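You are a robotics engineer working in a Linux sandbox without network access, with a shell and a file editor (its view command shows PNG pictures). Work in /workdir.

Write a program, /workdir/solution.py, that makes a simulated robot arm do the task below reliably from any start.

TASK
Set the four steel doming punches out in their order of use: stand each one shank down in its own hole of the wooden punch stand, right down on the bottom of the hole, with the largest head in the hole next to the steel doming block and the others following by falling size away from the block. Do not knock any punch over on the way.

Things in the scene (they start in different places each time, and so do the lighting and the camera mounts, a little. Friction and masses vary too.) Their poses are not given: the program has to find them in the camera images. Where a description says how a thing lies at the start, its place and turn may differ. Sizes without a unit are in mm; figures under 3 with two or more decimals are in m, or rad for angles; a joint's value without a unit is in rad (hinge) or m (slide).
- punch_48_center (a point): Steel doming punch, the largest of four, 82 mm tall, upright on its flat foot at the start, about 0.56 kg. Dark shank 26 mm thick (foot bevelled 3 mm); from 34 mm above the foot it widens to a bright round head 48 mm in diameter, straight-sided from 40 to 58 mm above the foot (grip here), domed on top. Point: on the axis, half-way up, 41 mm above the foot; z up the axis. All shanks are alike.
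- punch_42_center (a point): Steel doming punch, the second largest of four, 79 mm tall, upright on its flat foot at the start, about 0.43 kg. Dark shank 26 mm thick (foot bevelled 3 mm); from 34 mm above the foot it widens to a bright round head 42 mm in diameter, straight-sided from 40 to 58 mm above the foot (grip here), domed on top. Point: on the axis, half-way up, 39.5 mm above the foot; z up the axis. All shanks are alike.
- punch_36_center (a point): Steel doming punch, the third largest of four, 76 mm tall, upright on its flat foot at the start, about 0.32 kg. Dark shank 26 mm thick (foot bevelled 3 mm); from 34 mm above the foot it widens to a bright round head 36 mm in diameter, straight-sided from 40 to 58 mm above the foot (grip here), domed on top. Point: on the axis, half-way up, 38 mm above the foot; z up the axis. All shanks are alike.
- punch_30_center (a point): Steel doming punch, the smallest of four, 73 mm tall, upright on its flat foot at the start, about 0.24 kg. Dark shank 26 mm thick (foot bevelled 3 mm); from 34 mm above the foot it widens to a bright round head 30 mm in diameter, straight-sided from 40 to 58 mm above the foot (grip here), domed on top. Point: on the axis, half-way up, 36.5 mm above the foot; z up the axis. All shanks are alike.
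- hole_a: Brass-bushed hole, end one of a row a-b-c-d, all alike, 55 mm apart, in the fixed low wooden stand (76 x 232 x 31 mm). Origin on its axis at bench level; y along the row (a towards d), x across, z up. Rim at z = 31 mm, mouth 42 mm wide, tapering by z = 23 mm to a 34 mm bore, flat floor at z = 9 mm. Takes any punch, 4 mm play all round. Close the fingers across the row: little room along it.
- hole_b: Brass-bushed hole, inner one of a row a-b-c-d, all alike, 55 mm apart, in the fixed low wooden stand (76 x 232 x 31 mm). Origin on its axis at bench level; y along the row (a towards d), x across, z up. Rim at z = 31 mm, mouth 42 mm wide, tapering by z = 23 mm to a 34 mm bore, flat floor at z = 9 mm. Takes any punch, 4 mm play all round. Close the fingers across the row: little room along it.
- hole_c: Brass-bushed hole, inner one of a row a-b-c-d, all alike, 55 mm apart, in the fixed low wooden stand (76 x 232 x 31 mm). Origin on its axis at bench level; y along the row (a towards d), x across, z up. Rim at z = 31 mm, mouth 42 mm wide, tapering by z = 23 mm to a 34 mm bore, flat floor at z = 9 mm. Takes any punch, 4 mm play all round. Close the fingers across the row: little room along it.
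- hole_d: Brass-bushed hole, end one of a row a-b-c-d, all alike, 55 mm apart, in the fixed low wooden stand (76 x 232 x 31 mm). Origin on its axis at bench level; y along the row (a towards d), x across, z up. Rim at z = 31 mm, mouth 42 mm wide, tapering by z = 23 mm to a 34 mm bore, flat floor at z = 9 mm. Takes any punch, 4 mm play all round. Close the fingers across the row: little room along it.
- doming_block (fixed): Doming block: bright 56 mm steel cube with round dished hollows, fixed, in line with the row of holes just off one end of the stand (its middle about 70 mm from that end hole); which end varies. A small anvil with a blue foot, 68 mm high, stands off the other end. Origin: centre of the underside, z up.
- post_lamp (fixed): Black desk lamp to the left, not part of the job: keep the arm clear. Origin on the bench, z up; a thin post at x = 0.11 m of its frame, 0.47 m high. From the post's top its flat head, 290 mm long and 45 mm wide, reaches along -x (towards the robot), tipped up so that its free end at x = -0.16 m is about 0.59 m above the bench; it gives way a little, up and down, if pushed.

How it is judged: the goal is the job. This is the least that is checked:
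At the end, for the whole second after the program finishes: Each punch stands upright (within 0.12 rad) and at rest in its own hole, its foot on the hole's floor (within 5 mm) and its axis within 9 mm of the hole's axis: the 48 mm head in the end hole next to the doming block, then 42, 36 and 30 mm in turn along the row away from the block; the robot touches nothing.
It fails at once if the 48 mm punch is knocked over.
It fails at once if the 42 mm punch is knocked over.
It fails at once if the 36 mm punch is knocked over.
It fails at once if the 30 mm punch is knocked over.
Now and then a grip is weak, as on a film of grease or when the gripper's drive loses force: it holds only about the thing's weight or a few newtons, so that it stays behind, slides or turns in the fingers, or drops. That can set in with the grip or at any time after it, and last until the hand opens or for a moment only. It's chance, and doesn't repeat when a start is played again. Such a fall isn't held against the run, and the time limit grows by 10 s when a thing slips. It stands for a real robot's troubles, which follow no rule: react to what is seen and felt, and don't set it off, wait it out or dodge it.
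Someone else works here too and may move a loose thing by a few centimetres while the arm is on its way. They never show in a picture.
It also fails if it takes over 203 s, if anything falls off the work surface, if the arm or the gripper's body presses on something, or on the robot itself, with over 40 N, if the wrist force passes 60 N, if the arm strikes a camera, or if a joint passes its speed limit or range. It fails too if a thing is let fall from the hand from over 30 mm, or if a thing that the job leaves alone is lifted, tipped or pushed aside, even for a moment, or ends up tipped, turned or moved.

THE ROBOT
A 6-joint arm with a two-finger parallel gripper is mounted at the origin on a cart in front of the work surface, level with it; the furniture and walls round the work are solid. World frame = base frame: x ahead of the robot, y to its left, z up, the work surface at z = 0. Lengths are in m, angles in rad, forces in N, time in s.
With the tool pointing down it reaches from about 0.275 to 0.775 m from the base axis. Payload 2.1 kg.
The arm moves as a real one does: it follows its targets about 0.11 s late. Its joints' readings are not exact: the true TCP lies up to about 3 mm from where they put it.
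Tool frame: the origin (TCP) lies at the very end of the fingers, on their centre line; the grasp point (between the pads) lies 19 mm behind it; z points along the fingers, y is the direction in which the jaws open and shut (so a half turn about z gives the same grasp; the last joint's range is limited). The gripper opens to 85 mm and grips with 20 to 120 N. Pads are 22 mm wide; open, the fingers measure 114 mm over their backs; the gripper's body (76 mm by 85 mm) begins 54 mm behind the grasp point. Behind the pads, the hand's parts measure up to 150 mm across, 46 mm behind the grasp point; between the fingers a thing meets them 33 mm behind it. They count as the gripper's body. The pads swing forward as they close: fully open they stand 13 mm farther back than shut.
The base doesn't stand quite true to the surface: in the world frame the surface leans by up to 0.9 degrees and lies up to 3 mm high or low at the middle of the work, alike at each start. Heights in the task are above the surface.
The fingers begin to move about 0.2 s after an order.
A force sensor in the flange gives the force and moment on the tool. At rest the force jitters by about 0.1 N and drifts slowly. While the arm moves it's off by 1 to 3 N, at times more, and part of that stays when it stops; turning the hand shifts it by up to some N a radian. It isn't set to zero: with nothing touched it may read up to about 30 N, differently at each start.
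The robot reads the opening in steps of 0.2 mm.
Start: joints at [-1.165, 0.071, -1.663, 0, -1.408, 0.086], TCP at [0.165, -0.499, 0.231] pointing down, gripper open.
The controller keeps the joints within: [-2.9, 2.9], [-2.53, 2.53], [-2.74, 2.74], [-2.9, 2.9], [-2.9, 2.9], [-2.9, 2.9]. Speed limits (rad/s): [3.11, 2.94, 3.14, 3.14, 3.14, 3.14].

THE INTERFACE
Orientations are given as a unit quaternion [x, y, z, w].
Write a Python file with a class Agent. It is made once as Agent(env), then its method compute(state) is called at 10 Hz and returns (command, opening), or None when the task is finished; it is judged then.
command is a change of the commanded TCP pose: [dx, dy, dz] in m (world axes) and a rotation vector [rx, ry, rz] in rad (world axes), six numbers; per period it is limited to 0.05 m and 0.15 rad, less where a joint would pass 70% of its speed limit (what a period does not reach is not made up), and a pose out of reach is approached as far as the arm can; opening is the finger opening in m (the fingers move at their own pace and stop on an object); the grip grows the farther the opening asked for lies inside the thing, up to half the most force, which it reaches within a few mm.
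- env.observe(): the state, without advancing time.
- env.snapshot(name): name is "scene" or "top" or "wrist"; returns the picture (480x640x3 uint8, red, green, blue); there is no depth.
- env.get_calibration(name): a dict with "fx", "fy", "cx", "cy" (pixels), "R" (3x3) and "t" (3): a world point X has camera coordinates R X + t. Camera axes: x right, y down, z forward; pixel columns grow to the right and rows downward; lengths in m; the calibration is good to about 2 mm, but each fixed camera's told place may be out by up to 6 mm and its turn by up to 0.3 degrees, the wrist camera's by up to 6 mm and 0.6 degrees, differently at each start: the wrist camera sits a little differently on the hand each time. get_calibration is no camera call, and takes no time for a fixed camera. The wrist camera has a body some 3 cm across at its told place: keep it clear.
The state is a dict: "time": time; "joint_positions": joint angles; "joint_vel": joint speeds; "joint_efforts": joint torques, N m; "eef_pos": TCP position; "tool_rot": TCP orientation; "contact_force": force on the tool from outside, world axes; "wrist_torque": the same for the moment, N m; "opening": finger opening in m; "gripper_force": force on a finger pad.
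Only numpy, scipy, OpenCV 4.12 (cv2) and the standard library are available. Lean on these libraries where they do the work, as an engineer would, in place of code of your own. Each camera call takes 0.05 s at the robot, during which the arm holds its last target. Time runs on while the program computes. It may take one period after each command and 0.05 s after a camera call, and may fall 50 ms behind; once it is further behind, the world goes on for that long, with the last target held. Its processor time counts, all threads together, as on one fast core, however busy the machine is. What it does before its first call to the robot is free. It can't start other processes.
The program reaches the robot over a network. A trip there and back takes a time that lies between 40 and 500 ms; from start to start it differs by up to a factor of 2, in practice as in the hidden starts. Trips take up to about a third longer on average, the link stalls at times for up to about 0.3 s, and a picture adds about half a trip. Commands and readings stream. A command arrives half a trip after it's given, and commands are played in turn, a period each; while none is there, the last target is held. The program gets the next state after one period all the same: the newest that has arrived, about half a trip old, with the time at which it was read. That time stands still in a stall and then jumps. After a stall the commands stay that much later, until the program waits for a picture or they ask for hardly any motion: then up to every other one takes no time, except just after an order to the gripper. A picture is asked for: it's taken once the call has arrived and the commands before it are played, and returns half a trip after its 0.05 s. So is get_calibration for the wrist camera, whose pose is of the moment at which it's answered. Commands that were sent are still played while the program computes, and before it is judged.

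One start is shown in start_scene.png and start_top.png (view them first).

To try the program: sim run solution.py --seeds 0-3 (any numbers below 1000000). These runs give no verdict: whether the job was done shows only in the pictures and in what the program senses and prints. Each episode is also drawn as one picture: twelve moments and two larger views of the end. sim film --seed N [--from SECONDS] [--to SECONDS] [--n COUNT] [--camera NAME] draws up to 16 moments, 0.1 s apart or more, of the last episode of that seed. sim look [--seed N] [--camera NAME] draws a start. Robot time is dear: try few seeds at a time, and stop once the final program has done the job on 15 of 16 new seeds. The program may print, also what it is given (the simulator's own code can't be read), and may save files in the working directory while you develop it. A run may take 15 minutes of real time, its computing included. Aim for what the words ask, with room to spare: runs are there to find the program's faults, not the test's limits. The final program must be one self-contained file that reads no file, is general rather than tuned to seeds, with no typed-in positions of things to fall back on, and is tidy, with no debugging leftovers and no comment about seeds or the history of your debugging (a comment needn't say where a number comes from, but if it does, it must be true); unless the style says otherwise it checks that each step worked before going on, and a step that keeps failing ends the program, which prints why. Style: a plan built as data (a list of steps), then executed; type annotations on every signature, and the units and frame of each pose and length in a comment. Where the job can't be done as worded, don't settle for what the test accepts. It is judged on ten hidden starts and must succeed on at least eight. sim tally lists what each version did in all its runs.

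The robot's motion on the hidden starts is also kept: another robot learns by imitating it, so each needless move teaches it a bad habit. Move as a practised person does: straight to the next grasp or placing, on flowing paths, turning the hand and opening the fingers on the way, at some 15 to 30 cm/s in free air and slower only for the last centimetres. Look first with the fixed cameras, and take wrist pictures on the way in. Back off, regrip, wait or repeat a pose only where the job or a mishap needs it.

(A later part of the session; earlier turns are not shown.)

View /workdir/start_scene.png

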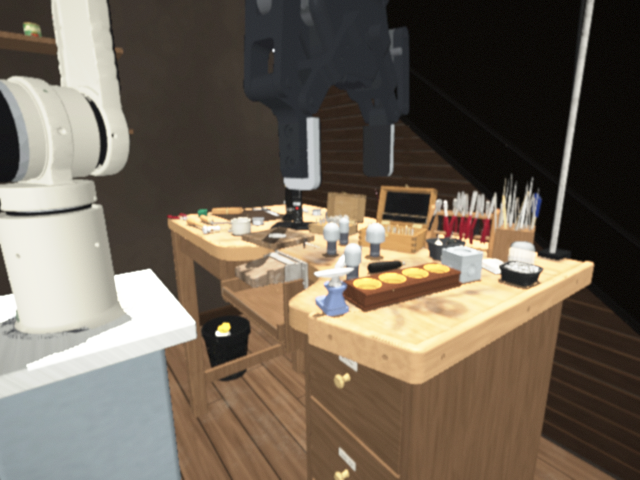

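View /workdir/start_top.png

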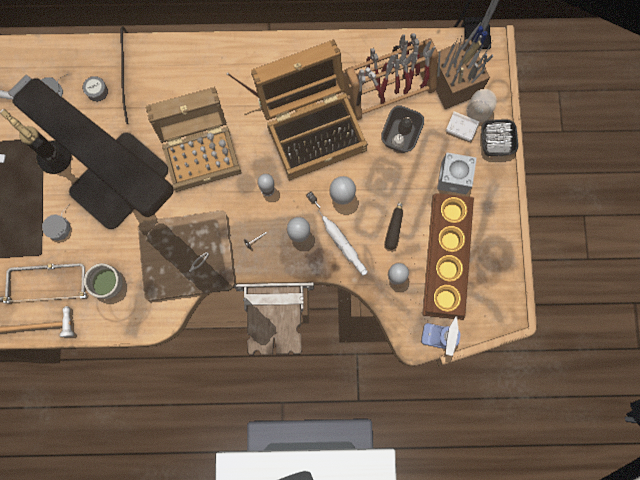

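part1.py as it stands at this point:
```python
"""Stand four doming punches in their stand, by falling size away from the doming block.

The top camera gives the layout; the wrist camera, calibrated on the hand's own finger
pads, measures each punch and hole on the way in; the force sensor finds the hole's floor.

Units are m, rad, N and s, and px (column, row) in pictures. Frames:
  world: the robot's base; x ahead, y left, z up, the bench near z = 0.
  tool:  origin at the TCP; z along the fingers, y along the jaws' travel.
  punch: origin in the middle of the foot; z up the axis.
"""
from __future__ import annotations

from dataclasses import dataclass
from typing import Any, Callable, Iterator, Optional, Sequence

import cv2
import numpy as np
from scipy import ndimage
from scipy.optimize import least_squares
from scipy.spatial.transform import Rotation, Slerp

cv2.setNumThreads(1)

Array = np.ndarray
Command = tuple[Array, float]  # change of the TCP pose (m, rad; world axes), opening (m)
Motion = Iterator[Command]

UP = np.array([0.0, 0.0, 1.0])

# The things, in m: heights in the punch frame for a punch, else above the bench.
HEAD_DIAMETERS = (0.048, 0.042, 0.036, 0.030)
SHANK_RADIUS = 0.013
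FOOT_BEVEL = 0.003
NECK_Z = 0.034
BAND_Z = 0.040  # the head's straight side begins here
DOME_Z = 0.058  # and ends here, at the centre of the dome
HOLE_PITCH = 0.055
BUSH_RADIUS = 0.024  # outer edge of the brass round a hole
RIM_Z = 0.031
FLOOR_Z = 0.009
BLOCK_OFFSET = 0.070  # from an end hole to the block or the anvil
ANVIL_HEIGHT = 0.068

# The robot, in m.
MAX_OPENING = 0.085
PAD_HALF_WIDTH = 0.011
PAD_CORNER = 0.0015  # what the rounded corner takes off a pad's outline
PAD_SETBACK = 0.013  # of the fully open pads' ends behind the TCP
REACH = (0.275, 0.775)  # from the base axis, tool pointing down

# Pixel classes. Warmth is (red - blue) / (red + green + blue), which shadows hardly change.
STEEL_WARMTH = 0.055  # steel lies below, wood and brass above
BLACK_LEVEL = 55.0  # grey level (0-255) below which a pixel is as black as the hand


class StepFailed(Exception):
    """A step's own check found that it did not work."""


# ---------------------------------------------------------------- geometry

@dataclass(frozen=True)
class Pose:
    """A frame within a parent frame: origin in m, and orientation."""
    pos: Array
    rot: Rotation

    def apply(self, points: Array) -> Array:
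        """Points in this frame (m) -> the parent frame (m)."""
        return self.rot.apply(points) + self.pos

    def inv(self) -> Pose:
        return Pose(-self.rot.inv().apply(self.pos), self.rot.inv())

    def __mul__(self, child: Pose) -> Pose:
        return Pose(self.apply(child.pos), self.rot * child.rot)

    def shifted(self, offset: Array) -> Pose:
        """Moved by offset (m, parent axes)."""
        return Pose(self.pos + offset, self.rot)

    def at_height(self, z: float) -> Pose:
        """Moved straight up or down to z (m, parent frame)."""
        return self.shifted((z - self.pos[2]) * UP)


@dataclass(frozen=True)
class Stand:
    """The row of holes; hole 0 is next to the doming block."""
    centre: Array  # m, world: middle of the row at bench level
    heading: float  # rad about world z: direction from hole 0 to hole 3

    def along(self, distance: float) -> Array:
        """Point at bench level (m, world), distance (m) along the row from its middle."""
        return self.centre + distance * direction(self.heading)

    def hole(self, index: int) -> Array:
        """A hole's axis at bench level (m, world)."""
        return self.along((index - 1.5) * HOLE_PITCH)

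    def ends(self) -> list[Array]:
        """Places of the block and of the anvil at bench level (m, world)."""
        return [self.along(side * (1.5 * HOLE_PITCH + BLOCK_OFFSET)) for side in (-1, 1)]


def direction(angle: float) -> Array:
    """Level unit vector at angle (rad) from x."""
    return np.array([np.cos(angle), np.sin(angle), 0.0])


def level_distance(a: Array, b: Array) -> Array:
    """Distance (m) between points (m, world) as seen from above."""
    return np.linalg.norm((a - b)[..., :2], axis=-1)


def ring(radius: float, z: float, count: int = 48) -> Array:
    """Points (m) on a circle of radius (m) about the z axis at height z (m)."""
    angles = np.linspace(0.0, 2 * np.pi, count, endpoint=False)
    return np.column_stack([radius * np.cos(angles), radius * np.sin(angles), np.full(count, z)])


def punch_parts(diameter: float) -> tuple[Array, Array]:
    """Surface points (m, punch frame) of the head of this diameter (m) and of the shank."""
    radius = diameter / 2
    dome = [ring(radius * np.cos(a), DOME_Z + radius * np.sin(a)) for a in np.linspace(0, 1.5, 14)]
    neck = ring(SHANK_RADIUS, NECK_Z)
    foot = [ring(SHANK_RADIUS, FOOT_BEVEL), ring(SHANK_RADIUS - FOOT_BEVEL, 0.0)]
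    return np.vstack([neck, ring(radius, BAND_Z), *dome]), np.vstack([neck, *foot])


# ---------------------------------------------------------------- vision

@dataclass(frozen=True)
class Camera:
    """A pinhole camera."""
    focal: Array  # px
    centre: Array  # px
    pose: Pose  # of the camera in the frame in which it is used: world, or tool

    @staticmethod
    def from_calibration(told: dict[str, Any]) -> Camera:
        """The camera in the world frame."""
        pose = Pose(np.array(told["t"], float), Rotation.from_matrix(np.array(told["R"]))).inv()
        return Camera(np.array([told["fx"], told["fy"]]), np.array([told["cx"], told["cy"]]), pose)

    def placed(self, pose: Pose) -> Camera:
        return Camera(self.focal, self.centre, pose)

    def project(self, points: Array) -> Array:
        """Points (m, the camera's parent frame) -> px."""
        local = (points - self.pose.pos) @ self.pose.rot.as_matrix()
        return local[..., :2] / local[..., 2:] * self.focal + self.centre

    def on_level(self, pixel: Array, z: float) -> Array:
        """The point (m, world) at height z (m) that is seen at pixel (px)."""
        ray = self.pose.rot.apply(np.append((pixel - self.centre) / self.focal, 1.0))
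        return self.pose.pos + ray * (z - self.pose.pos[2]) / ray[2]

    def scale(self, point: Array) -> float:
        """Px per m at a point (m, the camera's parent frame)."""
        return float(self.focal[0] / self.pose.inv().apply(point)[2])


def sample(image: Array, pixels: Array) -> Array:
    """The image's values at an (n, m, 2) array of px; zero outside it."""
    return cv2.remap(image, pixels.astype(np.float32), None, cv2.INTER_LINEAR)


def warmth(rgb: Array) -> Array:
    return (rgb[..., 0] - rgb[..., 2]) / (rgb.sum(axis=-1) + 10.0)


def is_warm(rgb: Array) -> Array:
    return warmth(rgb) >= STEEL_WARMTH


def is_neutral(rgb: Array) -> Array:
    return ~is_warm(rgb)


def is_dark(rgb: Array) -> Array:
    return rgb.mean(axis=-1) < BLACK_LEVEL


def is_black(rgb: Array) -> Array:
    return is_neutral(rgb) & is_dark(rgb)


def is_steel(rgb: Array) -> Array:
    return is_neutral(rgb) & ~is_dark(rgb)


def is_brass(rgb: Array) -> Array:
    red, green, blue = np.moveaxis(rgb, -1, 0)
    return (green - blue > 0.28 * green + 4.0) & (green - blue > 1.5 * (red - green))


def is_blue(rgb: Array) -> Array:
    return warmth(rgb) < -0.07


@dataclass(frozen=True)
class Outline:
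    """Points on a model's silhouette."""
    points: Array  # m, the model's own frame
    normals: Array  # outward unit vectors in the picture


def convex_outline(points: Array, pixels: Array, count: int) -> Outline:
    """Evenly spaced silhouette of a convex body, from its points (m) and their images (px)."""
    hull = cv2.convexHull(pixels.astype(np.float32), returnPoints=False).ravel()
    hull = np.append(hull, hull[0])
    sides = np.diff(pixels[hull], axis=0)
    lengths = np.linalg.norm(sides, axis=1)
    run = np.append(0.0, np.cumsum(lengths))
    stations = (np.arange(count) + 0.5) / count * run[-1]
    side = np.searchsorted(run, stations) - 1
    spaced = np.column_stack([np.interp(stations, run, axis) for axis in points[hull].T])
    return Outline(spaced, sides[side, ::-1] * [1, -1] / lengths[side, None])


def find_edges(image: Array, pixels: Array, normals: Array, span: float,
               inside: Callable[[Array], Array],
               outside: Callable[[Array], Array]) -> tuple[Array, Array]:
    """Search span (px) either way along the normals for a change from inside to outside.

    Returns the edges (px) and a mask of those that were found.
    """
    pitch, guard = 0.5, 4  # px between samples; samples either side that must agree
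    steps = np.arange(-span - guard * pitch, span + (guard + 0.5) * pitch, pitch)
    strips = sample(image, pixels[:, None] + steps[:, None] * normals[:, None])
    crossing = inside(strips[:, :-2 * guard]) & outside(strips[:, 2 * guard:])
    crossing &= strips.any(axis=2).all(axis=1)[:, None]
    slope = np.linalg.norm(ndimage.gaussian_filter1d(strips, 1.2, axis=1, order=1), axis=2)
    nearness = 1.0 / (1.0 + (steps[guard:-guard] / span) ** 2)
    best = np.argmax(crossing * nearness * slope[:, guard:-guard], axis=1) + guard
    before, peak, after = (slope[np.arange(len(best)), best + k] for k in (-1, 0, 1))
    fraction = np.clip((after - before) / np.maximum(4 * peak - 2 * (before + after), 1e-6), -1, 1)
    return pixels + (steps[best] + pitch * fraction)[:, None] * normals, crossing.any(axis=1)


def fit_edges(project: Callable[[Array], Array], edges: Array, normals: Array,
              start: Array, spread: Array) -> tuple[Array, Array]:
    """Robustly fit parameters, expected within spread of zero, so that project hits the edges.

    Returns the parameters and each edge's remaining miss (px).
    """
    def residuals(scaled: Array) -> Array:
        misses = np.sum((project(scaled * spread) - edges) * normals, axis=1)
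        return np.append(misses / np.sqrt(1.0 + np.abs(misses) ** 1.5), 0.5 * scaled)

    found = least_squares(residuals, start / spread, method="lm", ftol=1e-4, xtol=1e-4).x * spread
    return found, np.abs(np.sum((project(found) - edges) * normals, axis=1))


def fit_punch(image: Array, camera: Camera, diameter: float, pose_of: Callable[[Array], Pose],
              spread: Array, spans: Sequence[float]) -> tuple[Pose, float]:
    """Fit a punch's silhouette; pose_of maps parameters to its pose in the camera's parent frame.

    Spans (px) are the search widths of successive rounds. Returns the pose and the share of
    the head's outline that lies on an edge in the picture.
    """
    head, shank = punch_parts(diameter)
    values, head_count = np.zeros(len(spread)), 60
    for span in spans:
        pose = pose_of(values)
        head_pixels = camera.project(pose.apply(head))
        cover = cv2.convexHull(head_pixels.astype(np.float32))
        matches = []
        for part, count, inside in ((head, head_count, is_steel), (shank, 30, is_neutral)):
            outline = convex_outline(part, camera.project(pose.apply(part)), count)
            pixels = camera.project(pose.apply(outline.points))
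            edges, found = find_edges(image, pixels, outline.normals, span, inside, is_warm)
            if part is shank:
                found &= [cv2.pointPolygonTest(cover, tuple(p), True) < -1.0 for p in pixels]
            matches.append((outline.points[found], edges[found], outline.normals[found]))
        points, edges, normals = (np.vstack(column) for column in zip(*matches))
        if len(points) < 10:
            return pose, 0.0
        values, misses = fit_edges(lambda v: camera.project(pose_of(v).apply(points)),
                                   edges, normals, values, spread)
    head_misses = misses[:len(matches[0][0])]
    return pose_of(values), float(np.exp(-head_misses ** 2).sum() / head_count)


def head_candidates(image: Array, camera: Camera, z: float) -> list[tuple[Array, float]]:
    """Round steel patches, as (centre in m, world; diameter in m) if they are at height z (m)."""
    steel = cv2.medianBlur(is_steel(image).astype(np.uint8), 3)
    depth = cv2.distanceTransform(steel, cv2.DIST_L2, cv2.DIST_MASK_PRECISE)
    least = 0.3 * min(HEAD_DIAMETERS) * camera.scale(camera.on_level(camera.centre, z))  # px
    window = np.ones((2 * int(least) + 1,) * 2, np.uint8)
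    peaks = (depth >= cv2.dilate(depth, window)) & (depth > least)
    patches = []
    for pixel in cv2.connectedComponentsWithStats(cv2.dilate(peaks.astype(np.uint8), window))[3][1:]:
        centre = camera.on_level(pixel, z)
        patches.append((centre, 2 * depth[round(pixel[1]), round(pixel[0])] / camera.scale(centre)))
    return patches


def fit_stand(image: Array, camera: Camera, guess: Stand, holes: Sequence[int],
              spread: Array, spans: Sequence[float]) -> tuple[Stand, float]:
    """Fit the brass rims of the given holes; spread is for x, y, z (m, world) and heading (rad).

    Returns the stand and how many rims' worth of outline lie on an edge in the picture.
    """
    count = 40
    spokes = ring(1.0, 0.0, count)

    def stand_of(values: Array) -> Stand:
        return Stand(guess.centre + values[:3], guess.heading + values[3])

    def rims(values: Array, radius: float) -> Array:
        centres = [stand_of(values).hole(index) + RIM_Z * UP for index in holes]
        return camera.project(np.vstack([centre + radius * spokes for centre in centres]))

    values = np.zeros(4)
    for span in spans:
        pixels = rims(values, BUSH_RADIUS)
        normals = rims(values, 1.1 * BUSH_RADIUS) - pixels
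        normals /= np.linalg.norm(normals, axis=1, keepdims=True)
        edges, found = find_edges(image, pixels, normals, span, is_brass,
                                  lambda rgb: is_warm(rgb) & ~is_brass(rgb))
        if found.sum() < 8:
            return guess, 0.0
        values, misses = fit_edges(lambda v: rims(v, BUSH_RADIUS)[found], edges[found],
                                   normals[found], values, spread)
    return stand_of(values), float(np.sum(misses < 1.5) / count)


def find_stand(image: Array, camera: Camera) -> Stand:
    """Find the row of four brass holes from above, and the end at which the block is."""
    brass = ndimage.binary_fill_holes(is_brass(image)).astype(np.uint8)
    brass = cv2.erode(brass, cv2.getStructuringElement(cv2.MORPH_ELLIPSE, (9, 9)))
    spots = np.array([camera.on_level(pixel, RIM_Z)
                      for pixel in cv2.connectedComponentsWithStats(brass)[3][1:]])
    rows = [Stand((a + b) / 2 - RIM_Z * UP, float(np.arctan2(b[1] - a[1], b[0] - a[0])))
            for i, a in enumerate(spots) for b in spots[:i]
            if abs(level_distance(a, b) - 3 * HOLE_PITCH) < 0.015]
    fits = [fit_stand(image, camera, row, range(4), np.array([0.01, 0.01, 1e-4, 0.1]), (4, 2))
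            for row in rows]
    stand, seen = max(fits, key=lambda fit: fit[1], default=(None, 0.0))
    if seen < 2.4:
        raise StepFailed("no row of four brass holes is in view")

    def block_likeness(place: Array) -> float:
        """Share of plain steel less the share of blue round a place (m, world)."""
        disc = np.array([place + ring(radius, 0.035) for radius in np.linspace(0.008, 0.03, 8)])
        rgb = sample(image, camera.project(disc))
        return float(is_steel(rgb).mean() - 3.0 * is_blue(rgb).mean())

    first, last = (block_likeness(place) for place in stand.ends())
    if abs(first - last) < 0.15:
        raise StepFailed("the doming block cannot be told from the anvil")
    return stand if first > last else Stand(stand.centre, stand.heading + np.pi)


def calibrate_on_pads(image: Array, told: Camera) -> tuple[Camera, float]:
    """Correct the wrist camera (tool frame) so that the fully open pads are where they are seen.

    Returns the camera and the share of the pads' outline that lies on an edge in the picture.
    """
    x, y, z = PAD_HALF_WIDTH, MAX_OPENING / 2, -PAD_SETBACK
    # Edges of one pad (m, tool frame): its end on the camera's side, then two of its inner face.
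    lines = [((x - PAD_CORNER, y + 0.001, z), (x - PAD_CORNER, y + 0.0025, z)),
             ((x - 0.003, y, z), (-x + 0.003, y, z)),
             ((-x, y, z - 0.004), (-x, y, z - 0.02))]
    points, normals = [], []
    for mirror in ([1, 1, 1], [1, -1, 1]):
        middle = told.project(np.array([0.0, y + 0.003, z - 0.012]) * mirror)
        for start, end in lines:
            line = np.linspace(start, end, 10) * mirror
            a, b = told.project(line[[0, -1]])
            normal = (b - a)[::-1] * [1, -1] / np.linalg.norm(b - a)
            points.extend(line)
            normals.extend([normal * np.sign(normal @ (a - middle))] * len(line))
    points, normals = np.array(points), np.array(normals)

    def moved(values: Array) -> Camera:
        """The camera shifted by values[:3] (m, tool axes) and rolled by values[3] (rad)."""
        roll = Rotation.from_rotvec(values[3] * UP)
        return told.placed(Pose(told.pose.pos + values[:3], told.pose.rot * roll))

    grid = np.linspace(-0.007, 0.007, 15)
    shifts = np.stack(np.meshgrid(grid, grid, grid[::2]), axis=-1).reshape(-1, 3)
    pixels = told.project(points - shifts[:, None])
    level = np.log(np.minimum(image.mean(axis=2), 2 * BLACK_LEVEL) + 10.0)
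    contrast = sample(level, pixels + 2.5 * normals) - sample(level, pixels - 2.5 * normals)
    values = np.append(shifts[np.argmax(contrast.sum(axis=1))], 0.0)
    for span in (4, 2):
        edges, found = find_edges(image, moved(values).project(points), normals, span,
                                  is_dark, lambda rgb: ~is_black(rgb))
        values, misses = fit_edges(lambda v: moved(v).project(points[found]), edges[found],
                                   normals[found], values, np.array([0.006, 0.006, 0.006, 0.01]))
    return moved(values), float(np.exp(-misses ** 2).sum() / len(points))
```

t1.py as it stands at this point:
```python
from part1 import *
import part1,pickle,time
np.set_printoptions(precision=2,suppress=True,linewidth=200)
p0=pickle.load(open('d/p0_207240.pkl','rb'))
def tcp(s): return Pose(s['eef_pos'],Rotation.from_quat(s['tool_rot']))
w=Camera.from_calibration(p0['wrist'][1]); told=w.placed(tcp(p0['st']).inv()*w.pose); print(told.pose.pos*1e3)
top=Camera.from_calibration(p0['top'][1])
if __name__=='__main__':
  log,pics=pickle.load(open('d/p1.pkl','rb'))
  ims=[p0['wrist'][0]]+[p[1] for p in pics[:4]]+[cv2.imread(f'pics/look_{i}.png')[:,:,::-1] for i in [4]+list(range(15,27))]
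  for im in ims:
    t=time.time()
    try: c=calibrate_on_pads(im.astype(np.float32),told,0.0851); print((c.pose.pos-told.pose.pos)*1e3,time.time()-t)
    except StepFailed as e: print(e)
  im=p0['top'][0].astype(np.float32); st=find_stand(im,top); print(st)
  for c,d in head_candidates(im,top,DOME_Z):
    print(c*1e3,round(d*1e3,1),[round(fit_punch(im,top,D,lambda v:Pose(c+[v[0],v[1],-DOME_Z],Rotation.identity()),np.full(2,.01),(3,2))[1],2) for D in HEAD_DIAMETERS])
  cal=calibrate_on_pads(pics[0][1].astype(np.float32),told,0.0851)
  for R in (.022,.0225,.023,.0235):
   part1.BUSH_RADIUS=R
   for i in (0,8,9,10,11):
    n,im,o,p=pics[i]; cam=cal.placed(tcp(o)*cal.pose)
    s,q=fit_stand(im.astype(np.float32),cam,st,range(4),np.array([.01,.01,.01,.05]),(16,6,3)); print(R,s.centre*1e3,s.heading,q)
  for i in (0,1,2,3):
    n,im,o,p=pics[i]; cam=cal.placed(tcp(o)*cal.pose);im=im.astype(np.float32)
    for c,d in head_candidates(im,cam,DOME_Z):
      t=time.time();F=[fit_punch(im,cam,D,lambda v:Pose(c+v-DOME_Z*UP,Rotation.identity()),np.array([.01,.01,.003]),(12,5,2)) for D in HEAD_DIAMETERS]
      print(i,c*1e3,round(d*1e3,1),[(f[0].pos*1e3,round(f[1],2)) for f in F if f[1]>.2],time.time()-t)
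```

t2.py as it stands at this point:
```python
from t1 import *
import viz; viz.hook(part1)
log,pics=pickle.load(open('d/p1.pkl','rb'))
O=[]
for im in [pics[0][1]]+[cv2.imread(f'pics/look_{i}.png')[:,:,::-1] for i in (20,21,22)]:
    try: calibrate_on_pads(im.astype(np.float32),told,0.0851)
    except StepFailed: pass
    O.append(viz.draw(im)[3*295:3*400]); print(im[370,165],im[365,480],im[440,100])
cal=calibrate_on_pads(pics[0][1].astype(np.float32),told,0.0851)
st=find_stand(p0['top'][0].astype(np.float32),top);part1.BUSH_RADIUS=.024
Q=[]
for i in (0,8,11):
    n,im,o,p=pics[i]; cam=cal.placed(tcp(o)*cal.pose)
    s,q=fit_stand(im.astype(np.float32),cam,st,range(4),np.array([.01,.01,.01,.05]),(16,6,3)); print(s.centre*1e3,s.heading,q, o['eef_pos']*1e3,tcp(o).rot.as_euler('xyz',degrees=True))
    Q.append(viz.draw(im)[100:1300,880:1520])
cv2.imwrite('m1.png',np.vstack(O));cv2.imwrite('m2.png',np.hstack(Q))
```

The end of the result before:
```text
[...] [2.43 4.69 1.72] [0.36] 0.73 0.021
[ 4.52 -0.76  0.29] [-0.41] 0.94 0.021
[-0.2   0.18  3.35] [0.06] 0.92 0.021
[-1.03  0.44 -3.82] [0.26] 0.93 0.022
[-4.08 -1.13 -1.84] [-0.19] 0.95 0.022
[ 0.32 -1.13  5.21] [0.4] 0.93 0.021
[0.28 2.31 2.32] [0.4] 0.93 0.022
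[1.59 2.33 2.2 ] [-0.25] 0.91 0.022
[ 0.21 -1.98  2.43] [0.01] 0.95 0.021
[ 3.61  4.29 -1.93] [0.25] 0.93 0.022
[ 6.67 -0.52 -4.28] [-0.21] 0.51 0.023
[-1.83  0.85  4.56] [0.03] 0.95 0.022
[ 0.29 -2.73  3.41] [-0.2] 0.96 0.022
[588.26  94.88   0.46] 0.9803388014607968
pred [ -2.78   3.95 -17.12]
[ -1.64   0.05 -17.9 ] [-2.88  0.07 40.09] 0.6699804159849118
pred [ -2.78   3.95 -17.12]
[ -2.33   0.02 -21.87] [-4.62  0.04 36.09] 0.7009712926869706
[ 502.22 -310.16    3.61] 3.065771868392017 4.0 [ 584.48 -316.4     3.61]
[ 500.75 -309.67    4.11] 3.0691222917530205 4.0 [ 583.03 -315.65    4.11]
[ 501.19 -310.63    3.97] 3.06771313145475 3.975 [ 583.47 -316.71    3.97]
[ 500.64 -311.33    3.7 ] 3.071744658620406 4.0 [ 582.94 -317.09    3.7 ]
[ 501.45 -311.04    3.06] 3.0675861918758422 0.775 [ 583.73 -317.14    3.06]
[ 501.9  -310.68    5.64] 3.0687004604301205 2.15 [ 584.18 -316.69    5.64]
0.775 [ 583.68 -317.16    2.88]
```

```bash
cd /workdir; sed -i 's/^PAD_CORNER = 0.0015/PAD_CORNER = 0.002/' part1.py
python - <<'E'
s=open('part1.py').read()
s=s.replace("""is_dark, lambda rgb: ~is_black(rgb))""","""lambda rgb: is_dark(rgb / 2), lambda rgb: ~is_black(rgb))""")
s=s.replace("guess: Stand, holes: Sequence[int],\n","guess: Stand,\n").replace("for index in holes]","for index in range(4)]").replace("row, range(4), ","row, ").replace("rims of the given holes;","rims of the holes;")
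s+='''

def find_upright(image: Array, camera: Camera, diameters: Sequence[float],
                 plausible: Callable[[Array], bool]) -> dict[float, Sighting]:
    """Find standing punches by head diameter (m) among the places (m, world) that are plausible."""
    options = []
    for centre, size in head_candidates(image, camera, DOME_Z):
        if not plausible(centre):
            continue
        scale = camera.scale(centre)
        close = scale > 1000.0  # near enough for the apparent size to give the height
        spread = np.array([0.01, 0.01, 0.004 if close else 1e-4])
        spans = (0.008 * scale, 6, 2) if close else (3, 2)
        base = Pose(centre - DOME_Z * UP, Rotation.identity())
        for diameter in diameters:
            if 0.5 < size / diameter < 1.35:
                seen = fit_punch(image, camera, diameter, base.shifted, spread, spans)
                if seen.quality > LEAST_QUALITY and abs(seen.pose.pos[2]) < 0.012:
                    options.append((diameter, seen))
    found: dict[float, Sighting] = {}
    for diameter, seen in sorted(options, key=lambda option: -option[1].quality):
        if diameter not in found and all(level_distance(seen.pose.pos, other.pose.pos) > 0.025
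                                         for other in found.values()):
            found[diameter] = seen
    return found
'''
s=s.replace('''spans: Sequence[float]) -> tuple[Pose, float]:''','''spans: Sequence[float]) -> Sighting:''').replace('''rounds. Returns the pose and the share of
    the head's outline that lies on an edge in the picture.''','rounds.').replace("return pose, 0.0","return Sighting(pose, 0.0)").replace("return pose_of(values), float(np.exp(-head_misses ** 2).sum() / head_count)","return Sighting(pose_of(values), float(np.exp(-head_misses ** 2).sum() / head_count))")
s=s.replace('''def convex_outline''','''@dataclass(frozen=True)
class Sighting:
    """A punch as fitted to a picture."""
    pose: Pose  # punch frame in the camera's parent frame
    quality: float  # share of the head's outline that lies on an edge in the picture


def convex_outline''')
s=s.replace("as black as the hand\n","as black as the hand\nLEAST_QUALITY = 0.35  # share of a head's outline that must be seen\n")
open('part1.py','w').write(s)
E
cat > part2.py <<'E'


# ---------------------------------------------------------------- motion

PERIOD = 0.1  # s
TRAVEL_SPEED = 0.27  # m/s
NEAR_SPEED = 0.06  # m/s, over the last NEAR_RANGE before a grasp or a seating
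NEAR_RANGE = 0.02  # m
CREEP_SPEED = 0.0025  # m/s, while feeling for a floor
TURN_SPEED = 1.0  # rad/s
ACCELERATION = 0.7  # m/s^2
CORNER = 0.04  # m before and after a waypoint over which a path is rounded


def pointing_down(yaw: float) -> Rotation:
    """Tool orientation (world) with the fingers down and tool x at yaw (rad) from world x."""
    return Rotation.from_euler("xz", [np.pi, yaw])


def rounded(corners: Sequence[Array]) -> Array:
    """Closely spaced points (m, world) along a polyline (m, world) with its corners rounded."""
    points = [corners[0]]
    share = np.linspace(0.0, 1.0, 12)[:, None]
    for before, corner, after in zip(corners, corners[1:], corners[2:]):
        into, out = (leg * min(0.5, CORNER / (np.linalg.norm(leg) + 1e-9))
                     for leg in (before - corner, after - corner))
        points.extend(corner + (1 - share) ** 2 * into + share ** 2 * out)
    points = np.array([*points, corners[-1]])
    run = np.append(0.0, np.cumsum(np.linalg.norm(np.diff(points, axis=0), axis=1) + 1e-9))
    return np.column_stack([np.interp(np.linspace(0, run[-1], 200), run, axis) for axis in points.T])


def trajectory(start: Pose, via: Sequence[Array], goal: Pose, gentle: bool,
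               steady: tuple[float, float]) -> list[Pose]:
    """TCP poses (world), one per period, from rest to rest past the via points (m, world).

    A gentle one ends slowly. The hand does not turn over the first and last steady lengths (m).
    """
    points = rounded([start.pos, *via, goal.pos])
    pitch = np.linalg.norm(np.diff(points, axis=0), axis=1).mean() + 1e-9
    run = pitch * np.arange(len(points))
    first, last = (min(length, 0.45 * run[-1]) for length in steady)
    turned = np.clip((run - first) / (run[-1] - first - last), 0.0, 1.0)
    turn_rate = np.gradient(turned, pitch) * (goal.rot * start.rot.inv()).magnitude()  # rad/m
    bend = np.linalg.norm(np.gradient(np.gradient(points, pitch, axis=0), pitch, axis=0), axis=1)
    limit = np.minimum(np.sqrt(1.5 * ACCELERATION / (bend + 1e-9)), TURN_SPEED / (turn_rate + 1e-9))
    limit = np.minimum(limit, np.where(gentle & (run[::-1] < NEAR_RANGE), NEAR_SPEED, TRAVEL_SPEED))
    limit[[0, -1]] = 0.0
    speed = np.sqrt(np.min(limit ** 2 + 2 * ACCELERATION * np.abs(run[:, None] - run), axis=1))
    times = np.append(0.0, np.cumsum(2 * pitch / (speed[:-1] + speed[1:])))
    done = np.interp(np.linspace(0, times[-1], int(np.ceil(times[-1] / PERIOD)) + 1), times, run)
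    done = np.convolve(np.pad(done, 1, mode="edge"), [0.5, 0.5], mode="valid")[1:]
    turn = Slerp([0.0, 1.0], Rotation.concatenate([start.rot, goal.rot]))
    places = np.column_stack([np.interp(done, run, axis) for axis in points.T])
    return [Pose(pos, rot) for pos, rot in zip(places, turn(np.interp(done, run, turned)))]


class Arm:
    """The commanded pose and opening, the latest readings, and the moves that change them."""

    def __init__(self, env: Any) -> None:
        self.env = env
        self.state: dict[str, Any] = env.observe()
        self.target = self.measured()  # commanded TCP pose, world
        self.opening = MAX_OPENING  # m, commanded

    def measured(self) -> Pose:
        """TCP pose (world) as last read."""
        return Pose(np.array(self.state["eef_pos"]), Rotation.from_quat(self.state["tool_rot"]))

    def force(self) -> Array:
        """Force on the tool (N, world axes), with the sensor's offset."""
        return np.array(self.state["contact_force"])

    def command(self, pose: Pose) -> Command:
        """Make pose (world) the target."""
        turn = (pose.rot * self.target.rot.inv()).as_rotvec()
        change = np.concatenate([pose.pos - self.target.pos, turn])
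        self.target = pose
        return change, self.opening

    def hold(self, seconds: float) -> Motion:
        for _ in range(round(seconds / PERIOD)):
            yield self.command(self.target)

    def until(self, condition: Callable[[], bool], seconds: float) -> Motion:
        """Hold still until the readings meet the condition, at most for the given time (s)."""
        for command in self.hold(seconds):
            if condition():
                return
            yield command

    def move(self, goal: Pose, via: Sequence[Array] = (), gentle: bool = False,
             steady: tuple[float, float] = (0.0, 0.0)) -> Motion:
        """Go to goal (world) past the via points (m, world); see trajectory."""
        for pose in trajectory(self.target, via, goal, gentle, steady):
            yield self.command(pose)

    def hop(self, goal: Pose, cruise: float) -> Motion:
        """Go up, across at TCP height cruise (m, world) and down to goal (world), in one sweep."""
        start = self.target
        if level_distance(start.pos, goal.pos) < 0.004:
            yield from self.move(goal)
            return
        rise, fall = (max(cruise - pose.pos[2], 0.0) for pose in (start, goal))
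        via = [pose.at_height(cruise).pos for pose, leg in ((start, rise), (goal, fall)) if leg > 0.015]
        yield from self.move(goal, via, steady=(0.8 * rise, 0.8 * fall))

    def picture(self, name: str) -> Array:
        """A camera's picture as floats; the readings are brought up to the same moment."""
        image = self.env.snapshot(name).astype(np.float32)
        self.state = self.env.observe()
        return image


# ---------------------------------------------------------------- the job

HOVER_Z = 0.115  # m, world: TCP height from which a punch is looked at
CRUISE_Z = 0.128  # m, world: TCP height at which the empty hand clears every punch
CARRY_FOOT_Z = 0.078  # m, world: least height of a carried punch's foot
CLEARANCE = 0.022  # m kept between a carried punch and what it passes
JAW_SPARE = 0.037  # m by which the open jaws are wider than the head
SQUEEZE = 0.0021  # m by which the closed jaws are asked to be narrower than the head
GRIP_FORCE = 24.0  # N: firm, yet a blocked punch slides before the wrist is overloaded
TOUCH_FORCE = 3.5  # N of upward force that mean the foot has landed
MAX_FAILURES = 4  # of any one step


def head_of(punch: Pose) -> Array:
    """Centre of a punch's dome (m, in the frame in which the punch is given)."""
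    return punch.apply(DOME_Z * UP)


def grip_height(diameter: float) -> float:
    """TCP height above the foot (m) with the pads on the band and the dome clear of the palm."""
    return max(DOME_Z + diameter / 2 - 0.045, 0.032)


@dataclass(frozen=True)
class Step:
    """One entry of the plan."""
    action: str  # name of the Agent method that does it and checks it
    hole: Optional[int] = None  # the hole, and so the punch, that it is about
    on_failure: Optional[str] = None  # action to resume from, if not this one


def build_plan() -> list[Step]:
    plan = [Step("survey")]
    for hole in range(len(HEAD_DIAMETERS)):
        plan += [Step("approach", hole),
                 Step("grasp", hole, on_failure="approach"),
                 Step("carry", hole, on_failure="approach"),
                 Step("seat", hole, on_failure="carry"),
                 Step("release", hole)]
    return plan + [Step("withdraw")]


class Agent:
    """Runs the plan, one command per period."""

    def __init__(self, env: Any) -> None:
        self.env = env
        self.arm = Arm(env)
        wrist = Camera.from_calibration(env.get_calibration("wrist"))
        self.told_wrist = wrist.placed(self.arm.measured().inv() * wrist.pose)  # tool frame
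        self.wrist = self.told_wrist  # tool frame, corrected on the pads
        self.wrist_quality = 0.0
        self.stand: Optional[Stand] = None
        self.punches: dict[float, Pose] = {}  # head diameter (m) -> last known pose, world
        self.held: Optional[Pose] = None  # the punch in the hand, tool frame
        self.commands = self.execute(build_plan())

    def compute(self, state: dict[str, Any]) -> Optional[Command]:
        self.arm.state = state
        return next(self.commands, None)

    def execute(self, plan: list[Step]) -> Motion:
        failures = dict.fromkeys(plan, 0)
        index = 0
        while index < len(plan):
            step = plan[index]
            try:
                action = getattr(self, step.action)
                yield from action() if step.hole is None else action(step.hole)
                index += 1
            except StepFailed as reason:
                print(f"{self.arm.state['time']:.1f} s: {step.action} failed: {reason}")
                failures[step] += 1
                if failures[step] >= MAX_FAILURES:
                    print(f"Giving up: {step.action} keeps failing.")
                    return
                resume = (step.on_failure or step.action, step.hole)
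                index = [(other.action, other.hole) for other in plan].index(resume)
        print("All four punches stand in their holes.")

    # ---- steps

    def survey(self) -> Motion:
        """Find the stand, the block's end of it and the punches with the top camera."""
        image = self.arm.picture("top")
        camera = Camera.from_calibration(self.env.get_calibration("top"))
        self.stand = find_stand(image, camera)
        found = find_upright(image, camera, HEAD_DIAMETERS, self.in_work_area)
        if len(found) < len(HEAD_DIAMETERS):
            raise StepFailed(f"only {len(found)} punches are in view")
        self.punches = {diameter: seen.pose for diameter, seen in found.items()}
        yield from ()

    def approach(self, hole: int) -> Motion:
        """Bring the open hand over the punch and measure where it stands now."""
        diameter = HEAD_DIAMETERS[hole]
        self.held = None
        self.arm.opening = min(diameter + JAW_SPARE, MAX_OPENING)
        yield from self.arm.hop(self.grasp_pose(diameter).at_height(HOVER_Z), CRUISE_Z)
        yield from self.arm.hold(0.2)
        image, camera = self.wrist_view()
        found = find_upright(image, camera, HEAD_DIAMETERS[hole:], self.in_work_area)
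        self.punches.update({size: seen.pose for size, seen in found.items()})
        if diameter not in found:
            raise StepFailed("the punch is not where it was")
        if found[diameter].quality < 0.6 and level_distance(self.punches[diameter].pos, self.arm.target.pos) > 0.01:
            raise StepFailed("the punch has moved and is partly hidden")

    def grasp(self, hole: int) -> Motion:
        """Go down round the head and close on it."""
        diameter, arm = HEAD_DIAMETERS[hole], self.arm
        goal = self.grasp_pose(diameter)
        aside = level_distance(goal.pos, arm.target.pos)
        above = goal.at_height(HOVER_Z if aside > 0.015 else HOVER_Z - 0.03)
        yield from arm.move(goal, [above.pos], gentle=True, steady=(0.0, 0.05))
        arm.opening = diameter - SQUEEZE
        yield from arm.until(lambda: arm.state["opening"] < diameter, 2.5)
        yield from arm.until(lambda: arm.state["gripper_force"] > GRIP_FORCE / 2, 0.4)
        if not self.holding(diameter):
            raise StepFailed("the fingers did not close on the head")
        self.held = arm.measured().inv() * self.punches[diameter]

    def carry(self, hole: int) -> Motion:
        """Take the punch over its hole, and measure both the hole and the punch in the hand."""
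        diameter, arm = HEAD_DIAMETERS[hole], self.arm
        seat = self.seat_pose(hole)
        hang = seat.pos[2] - self.stand.centre[2] - FLOOR_Z  # m from the TCP down to the foot
        cruise = self.carry_height(diameter, arm.target.pos, seat.pos) + hang
        for command in arm.hop(seat.at_height(CARRY_FOOT_Z + hang), cruise):
            yield command
        yield from arm.hold(0.2)
        image, camera = self.wrist_view()
        if not self.holding(diameter):
            raise StepFailed("the punch has slipped out of the hand")
        self.measure_held(image, diameter)
        self.measure_stand(image, camera)

    def seat(self, hole: int) -> Motion:
        """Lower the shank into the hole until the floor takes the weight."""
        arm = self.arm
        goal, free = self.seat_pose(hole), arm.force()
        yield from arm.move(goal.shifted(0.001 * UP), [goal.pos + 0.042 * UP], gentle=True, steady=(0.0, 0.03))
        while (arm.force() - free)[2] < TOUCH_FORCE and arm.target.pos[2] > goal.pos[2] - 0.008:
            yield arm.command(arm.target.shifted(-CREEP_SPEED * PERIOD * UP))
        short = arm.measured().pos[2] - goal.pos[2]
        print('  seat short',round(short*1e3,1),arm.force()-free,arm.state['gripper_force'])
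        if short > 0.005:
            raise StepFailed("the punch stopped above the floor of the hole")

    def release(self, hole: int) -> Motion:
        """Ease off the downward push and open, already as wide as the next punch needs."""
        diameter, arm = HEAD_DIAMETERS[hole], self.arm
        arm.opening = HEAD_DIAMETERS[min(hole + 1, 3)] + JAW_SPARE
        yield arm.command(arm.target.at_height(arm.measured().pos[2] - 0.0005))
        yield from arm.until(lambda: arm.state["opening"] > diameter + 0.001, 2.5)
        if arm.state["opening"] <= diameter + 0.001:
            raise StepFailed("the fingers did not open")
        self.punches[diameter] = Pose(self.stand.hole(hole) + FLOOR_Z * UP, Rotation.identity())
        self.held = None

    def withdraw(self) -> Motion:
        yield from self.arm.move(self.arm.target.at_height(CRUISE_Z))
        yield from self.arm.hold(0.2)
        self.wrist_view()
        self.arm.picture("scene")

    # ---- planning

    def in_work_area(self, place: Array) -> bool:
        """Whether a place (m, world) is in reach, on the stand's side of the lamp and not the block."""
        return bool(REACH[0] < np.hypot(place[0], place[1]) < REACH[1]
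                    and level_distance(place, self.stand.centre) < 0.6
                    and level_distance(np.array(self.stand.ends()), place).min() > 0.035)

    def row_yaw(self) -> float:
        """Tool yaw (rad, world) that closes the jaws across the row, camera away from the base."""
        return (self.stand.heading + np.pi / 2) % np.pi - np.pi / 2

    def grasp_pose(self, diameter: float) -> Pose:
        """TCP pose (world) on a standing punch, turned from the row's yaw only to clear others."""
        foot = self.punches[diameter].pos

        def cost(turn: float) -> float:
            reach = self.arm.opening / 2 + np.array([[0.005], [0.02]])  # m, along the jaws' travel
            fingers = foot + np.vstack([reach, -reach]) * direction(self.row_yaw() + turn + np.pi / 2)
            gap = min(level_distance(fingers, head_of(pose)).min() - size / 2 - PAD_HALF_WIDTH
                      for size, pose in self.punches.items() if size != diameter)
            return abs(turn) + 200.0 * max(0.016 - gap, 0.0)

        turn = min(np.linspace(-1.5, 1.5, 31), key=cost)
        return Pose(foot + grip_height(diameter) * UP, pointing_down(self.row_yaw() + turn))

    def seat_pose(self, hole: int) -> Pose:
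        """TCP pose (world) that stands the held punch on the floor of its hole."""
        rot = pointing_down(self.row_yaw())
        return Pose(self.stand.hole(hole) + FLOOR_Z * UP - rot.apply(self.held.pos), rot)

    def carry_height(self, diameter: float, start: Array, end: Array) -> float:
        """Foot height (m, world) that clears what stands between start and end (m, world)."""
        line = np.linspace(start, end, 60)
        things = [(head_of(pose), size / 2, head_of(pose)[2] + size / 2)
                  for size, pose in self.punches.items() if size != diameter]
        things += [(place, 0.03, ANVIL_HEIGHT) for place in self.stand.ends()]
        return max([CARRY_FOOT_Z] + [top + CLEARANCE for place, radius, top in things
                                     if level_distance(line, place).min() < radius + SHANK_RADIUS + 0.014])

    # ---- sensing

    def holding(self, diameter: float) -> bool:
        """Whether the jaws are stopped by a head of this diameter (m)."""
        state = self.arm.state
        return abs(state["opening"] - diameter) < 0.004 and state["gripper_force"] > 0.5

    def wrist_view(self) -> tuple[Array, Camera]:
        """A wrist picture and its camera (world); fully open pads recalibrate the camera."""
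        image = self.arm.picture("wrist")
        if self.arm.state["opening"] > MAX_OPENING - 0.0005:
            camera, quality = calibrate_on_pads(image, self.told_wrist)
            if quality > self.wrist_quality:
                self.wrist, self.wrist_quality = camera, quality
        if self.wrist_quality < 0.4:
            raise StepFailed("the finger pads cannot be made out in the wrist picture")
        return image, self.wrist.placed(self.arm.measured() * self.wrist.pose)

    def measure_held(self, image: Array, diameter: float) -> None:
        """Update how the punch sits in the hand from a wrist picture."""
        seen = fit_punch(image, self.wrist, diameter, self.held.shifted,
                         np.array([0.004, 0.002, 0.008]), (18, 6, 2))
        if seen.quality < 0.25:
            raise StepFailed("the punch cannot be made out between the fingers")
        self.held = seen.pose

    def measure_stand(self, image: Array, camera: Camera) -> None:
        """Update the stand from the rims that show in a wrist picture (camera in the world frame)."""
        stand, seen = fit_stand(image, camera, self.stand, np.array([0.01, 0.01, 0.003, 0.01]),
                                (30, 12, 5, 2))
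        if seen < 0.25:
            raise StepFailed("the hole cannot be made out")
        self.stand = stand
E
cat > dev.py <<'E'

# ---- dev logging
import pickle as _pk
np.set_printoptions(precision=1,suppress=True,linewidth=200)
_A=Agent; _pics=[]; _pic=Arm.picture
def _p(self,name):
    im=_pic(self,name); _pics.append((name,im.astype(np.uint8),self.state)); return im
Arm.picture=_p
_fu=find_upright
def find_upright(*a):
    r=_fu(*a); print('  up',' '.join(f'{k*1e3:.0f}:{v.pose.pos*1e3} {v.quality:.2f}' for k,v in r.items())); return r
class Agent(_A):
    def __init__(s,env):
        _pics.clear(); super().__init__(env); s.log=[]
        s.cal={n:env.get_calibration(n) for n in ('top','scene')}; s.id=int(abs(s.cal['top']['t'][0])*1e7); print('id',s.id); s.n=0
    def measure_held(s,im,d):
        a=s.held.pos; super().measure_held(im,d); print('  held',a*1e3,s.held.pos*1e3,end='')
    def measure_stand(s,*a):
        super().measure_stand(*a); print(' stand',s.stand.centre*1e3,'%.3f q%.2f'%(s.stand.heading,s.wrist_quality))
    def compute(s,st):
        r=None
        try:
            r=super().compute(st); return r
        finally:
            s.log.append((st,s.arm.target.pos,s.arm.opening))
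            if r is None: _pk.dump((s.log,_pics,s.cal),open(f'd/r{s.id}.pkl','wb'))
E
cat > mk.sh <<'E'
cat part1.py part2.py > solution.py; cat solution.py dev.py > devrun.py
E
sh mk.sh
cat > t5.py <<'E'
from solution import *
import pickle,time,types
p0=pickle.load(open('d/p0_207240.pkl','rb'));top=Camera.from_calibration(p0['top'][1])
import sys
for f in ['start_top.png']+[f'pics/look_{i}.png' for i in [1,2,3]+list(range(6,15))+list(range(27,57))]:
    im=cv2.imread(f)[:,:,::-1].astype(np.float32);t=time.time()
    try: st=find_stand(im,top)
    except StepFailed as e: print(f,e); continue
    r=find_upright(im,top,HEAD_DIAMETERS,lambda p:Agent.in_work_area(types.SimpleNamespace(stand=st),p))
    print(f,np.round(st.centre,2),round(st.heading,2),[(np.round(r[d].pose.pos[:2],2).tolist(),round(r[d].quality,2)) if d in r else None for d in HEAD_DIAMETERS],round(time.time()-t,2))
E
for s in $(seq 13 42); do sim look --seed $s --camera top; done | tail -1; python t5.py
```

```text
picture: /workdir/pics/look_56.png
start_top.png [ 0.51 -0.26  0.  ] 3.04 [([0.62, -0.06], 0.95), None, ([0.55, 0.02], 0.92), ([0.47, -0.16], 0.76)] 0.14
pics/look_1.png no row of four brass holes is in view
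pics/look_2.png [ 0.52 -0.28 -0.  ] 2.99 [([0.6, 0.11], 0.88), ([0.62, -0.18], 0.42), ([0.51, 0.0], 0.78), ([0.58, -0.12], 0.64)] 0.14
pics/look_3.png [ 0.51 -0.3   0.  ] 3.08 [([0.6, -0.12], 0.77), None, ([0.52, 0.03], 0.89), ([0.47, -0.17], 0.89)] 0.12
pics/look_6.png [ 0.52 -0.27  0.  ] 2.99 [([0.57, 0.12], 0.38), ([0.52, 0.05], 0.91), ([0.62, -0.15], 0.74), ([0.43, -0.16], 0.71)] 0.14
pics/look_7.png [ 0.53 -0.26 -0.  ] -0.12 [([0.42, -0.15], 0.84), ([0.56, -0.1], 0.81), ([0.61, 0.06], 0.71), ([0.51, 0.04], 0.67)] 0.11
pics/look_8.png [ 0.53 -0.28 -0.  ] -0.14 [([0.62, 0.1], 0.86), ([0.66, -0.09], 0.4), ([0.55, 0.04], 0.91), ([0.49, -0.15], 0.71)] 0.13
pics/look_9.png [ 0.54 -0.24  0.  ] 3.01 [None, ([0.59, -0.09], 0.75), ([0.52, 0.01], 0.83), ([0.55, 0.08], 0.89)] 0.15
pics/look_10.png [ 0.53 -0.25 -0.  ] 0.08 [None, ([0.43, -0.14], 0.88), ([0.6, 0.07], 0.59), ([0.53, 0.05], 0.87)] 0.11
pics/look_11.png [ 0.54 -0.3  -0.  ] -0.04 [([0.57, -0.16], 0.9), ([0.61, 0.03], 0.45), ([0.52, 0.01], 0.98), ([0.65, -0.16], 0.71)] 0.13
pics/look_12.png [ 0.55 -0.26 -0.  ] 3.01 [None, ([0.5, 0.03], 0.77), ([0.46, -0.13], 0.75), ([0.58, -0.15], 0.7)] 0.14
pics/look_13.png [ 0.51 -0.26  0.  ] 3.14 [([0.52, 0.0], 0.87), ([0.57, 0.1], 0.95), ([0.59, -0.1], 0.81), ([0.41, -0.18], 0.81)] 0.12
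pics/look_14.png [ 0.5  -0.25 -0.  ] 2.96 [([0.6, 0.07], 0.8), None, ([0.51, 0.03], 0.9), ([0.6, -0.14], 0.71)] 0.12
pics/look_27.png [ 0.56 -0.27  0.  ] 3.02 [None, ([0.48, -0.18], 0.8), ([0.58, 0.03], 0.69), ([0.64, 0.09], 0.72)] 0.14
pics/look_28.png [ 0.52 -0.29  0.  ] -0.0 [([0.51, -0.2], 0.78), ([0.62, -0.05], 0.68), ([0.55, 0.08], 0.65), ([0.46, -0.14], 0.71)] 0.13
pics/look_29.png [ 0.53 -0.27  0.  ] -0.18 [([0.58, -0.11], 0.78), ([0.61, 0.06], 0.37), ([0.52, 0.0], 0.87), ([0.43, -0.17], 0.7)] 0.12
pics/look_30.png [ 0.53 -0.29 -0.  ] 3.02 [([0.64, 0.1], 0.72), ([0.6, 0.03], 0.84), ([0.64, -0.18], 0.66), ([0.47, -0.16], 0.76)] 0.14
pics/look_31.png [ 0.55 -0.3   0.  ] -0.1 [([0.56, -0.15], 0.79), None, ([0.58, 0.08], 0.82), ([0.51, -0.01], 0.82)] 0.08
pics/look_32.png [ 0.54 -0.29 -0.  ] -0.15 [([0.56, -0.18], 0.8), ([0.59, 0.04], 0.72), ([0.61, -0.1], 0.63), ([0.63, -0.2], 0.61)] 0.18
pics/look_33.png [ 0.51 -0.25 -0.  ] -0.16 [([0.44, -0.13], 0.61), ([0.6, 0.05], 0.81), ([0.51, 0.02], 0.38), ([0.57, -0.11], 0.74)] 0.12
pics/look_34.png no row of four brass holes is in view
pics/look_35.png [ 0.51 -0.26 -0.  ] -0.2 [([0.61, -0.13], 0.82), ([0.63, 0.09], 0.71), ([0.47, -0.16], 0.86), ([0.5, 0.03], 0.57)] 0.16
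pics/look_36.png [ 0.49 -0.29 -0.  ] -0.07 [([0.62, -0.21], 0.75), ([0.62, 0.08], 0.38), ([0.51, -0.01], 0.89), ([0.53, -0.15], 0.76)] 0.15
pics/look_37.png [ 0.53 -0.25 -0.  ] 2.95 [([0.6, 0.11], 0.83), ([0.53, 0.03], 0.8), ([0.61, 0.04], 0.88), ([0.57, -0.12], 0.68)] 0.12
pics/look_38.png [ 0.52 -0.3   0.  ] 3.05 [None, ([0.42, -0.2], 0.89), ([0.6, 0.04], 0.79), ([0.55, -0.01], 0.93)] 0.12
pics/look_39.png [ 0.53 -0.28 -0.  ] -0.14 [([0.59, 0.04], 0.92), ([0.62, 0.11], 0.93), ([0.58, -0.1], 0.88), ([0.44, -0.11], 0.78)] 0.12
pics/look_40.png [ 0.53 -0.27 -0.  ] 3.08 [([0.59, 0.07], 0.73), ([0.71, -0.16], 0.36), ([0.51, 0.04], 0.9), ([0.41, -0.16], 0.69)] 0.13
pics/look_41.png [ 0.53 -0.27 -0.  ] 3.0 [([0.59, 0.1], 0.77), ([0.59, -0.1], 0.36), ([0.53, 0.01], 0.88), ([0.43, -0.12], 0.83)] 0.14
pics/look_42.png [ 0.54 -0.24  0.  ] 2.98 [([0.5, -0.15], 0.85), ([0.6, -0.09], 0.82), ([0.5, 0.03], 0.58), ([0.57, 0.1], 0.66)] 0.14
pics/look_43.png [ 0.48 -0.28 -0.  ] 3.0 [([0.58, 0.02], 0.8), ([0.58, -0.1], 0.35), ([0.45, -0.16], 0.87), ([0.47, 0.01], 0.75)] 0.14
pics/look_44.png [ 0.51 -0.28 -0.  ] -0.08 [([0.44, -0.16], 0.8), ([0.61, -0.11], 0.82), ([0.51, -0.19], 0.78), ([0.64, -0.02], 0.73)] 0.14
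pics/look_45.png [ 0.54 -0.28 -0.  ] 3.05 [([0.61, 0.09], 0.86), None, ([0.5, -0.02], 0.9), ([0.41, -0.19], 0.87)] 0.14
pics/look_46.png [ 0.5  -0.26 -0.  ] -0.12 [([0.53, 0.06], 0.83), ([0.59, -0.11], 0.79), ([0.59, 0.11], 0.75), ([0.44, -0.16], 0.54)] 0.13
pics/look_47.png [ 0.49 -0.29 -0.  ] 3.01 [([0.56, -0.2], 0.94), ([0.59, 0.08], 0.44), ([0.47, -0.0], 0.92), ([0.4, -0.15], 0.78)] 0.12
pics/look_48.png [ 0.51 -0.26  0.  ] -0.03 [None, ([0.53, 0.02], 0.9), ([0.61, 0.11], 0.68), ([0.66, -0.18], 0.68)] 0.1
pics/look_49.png [ 0.5  -0.28 -0.  ] 3.01 [([0.58, -0.12], 0.7), ([0.62, 0.09], 0.77), ([0.65, -0.11], 0.5), ([0.5, -0.01], 0.82)] 0.1
pics/look_50.png [ 0.48 -0.29 -0.  ] 2.99 [([0.53, 0.04], 0.67), ([0.49, -0.2], 0.95), ([0.59, -0.2], 0.79), ([0.61, 0.03], 0.75)] 0.11
pics/look_51.png no row of four brass holes is in view
pics/look_52.png [ 0.47 -0.3   0.  ] -0.16 [([0.6, -0.16], 0.71), ([0.6, 0.07], 0.9), ([0.38, -0.17], 0.48), ([0.55, 0.01], 0.81)] 0.18
pics/look_53.png [ 0.53 -0.29  0.  ] -0.12 [([0.54, -0.19], 0.94), ([0.66, -0.22], 0.37), ([0.55, 0.01], 0.85), ([0.63, 0.1], 0.71)] 0.13
pics/look_54.png [ 0.49 -0.31  0.  ] -0.26 [([0.63, -0.12], 0.8), ([0.69, -0.34], 0.42), ([0.54, -0.01], 0.88), ([0.4, -0.19], 0.91)] 0.14
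pics/look_55.png no row of four brass holes is in view
pics/look_56.png [ 0.5  -0.27 -0.  ] 3.03 [([0.59, -0.08], 0.94), ([0.62, 0.1], 0.81), ([0.59, 0.03], 0.85), ([0.49, -0.19], 0.83)] 0.18
```

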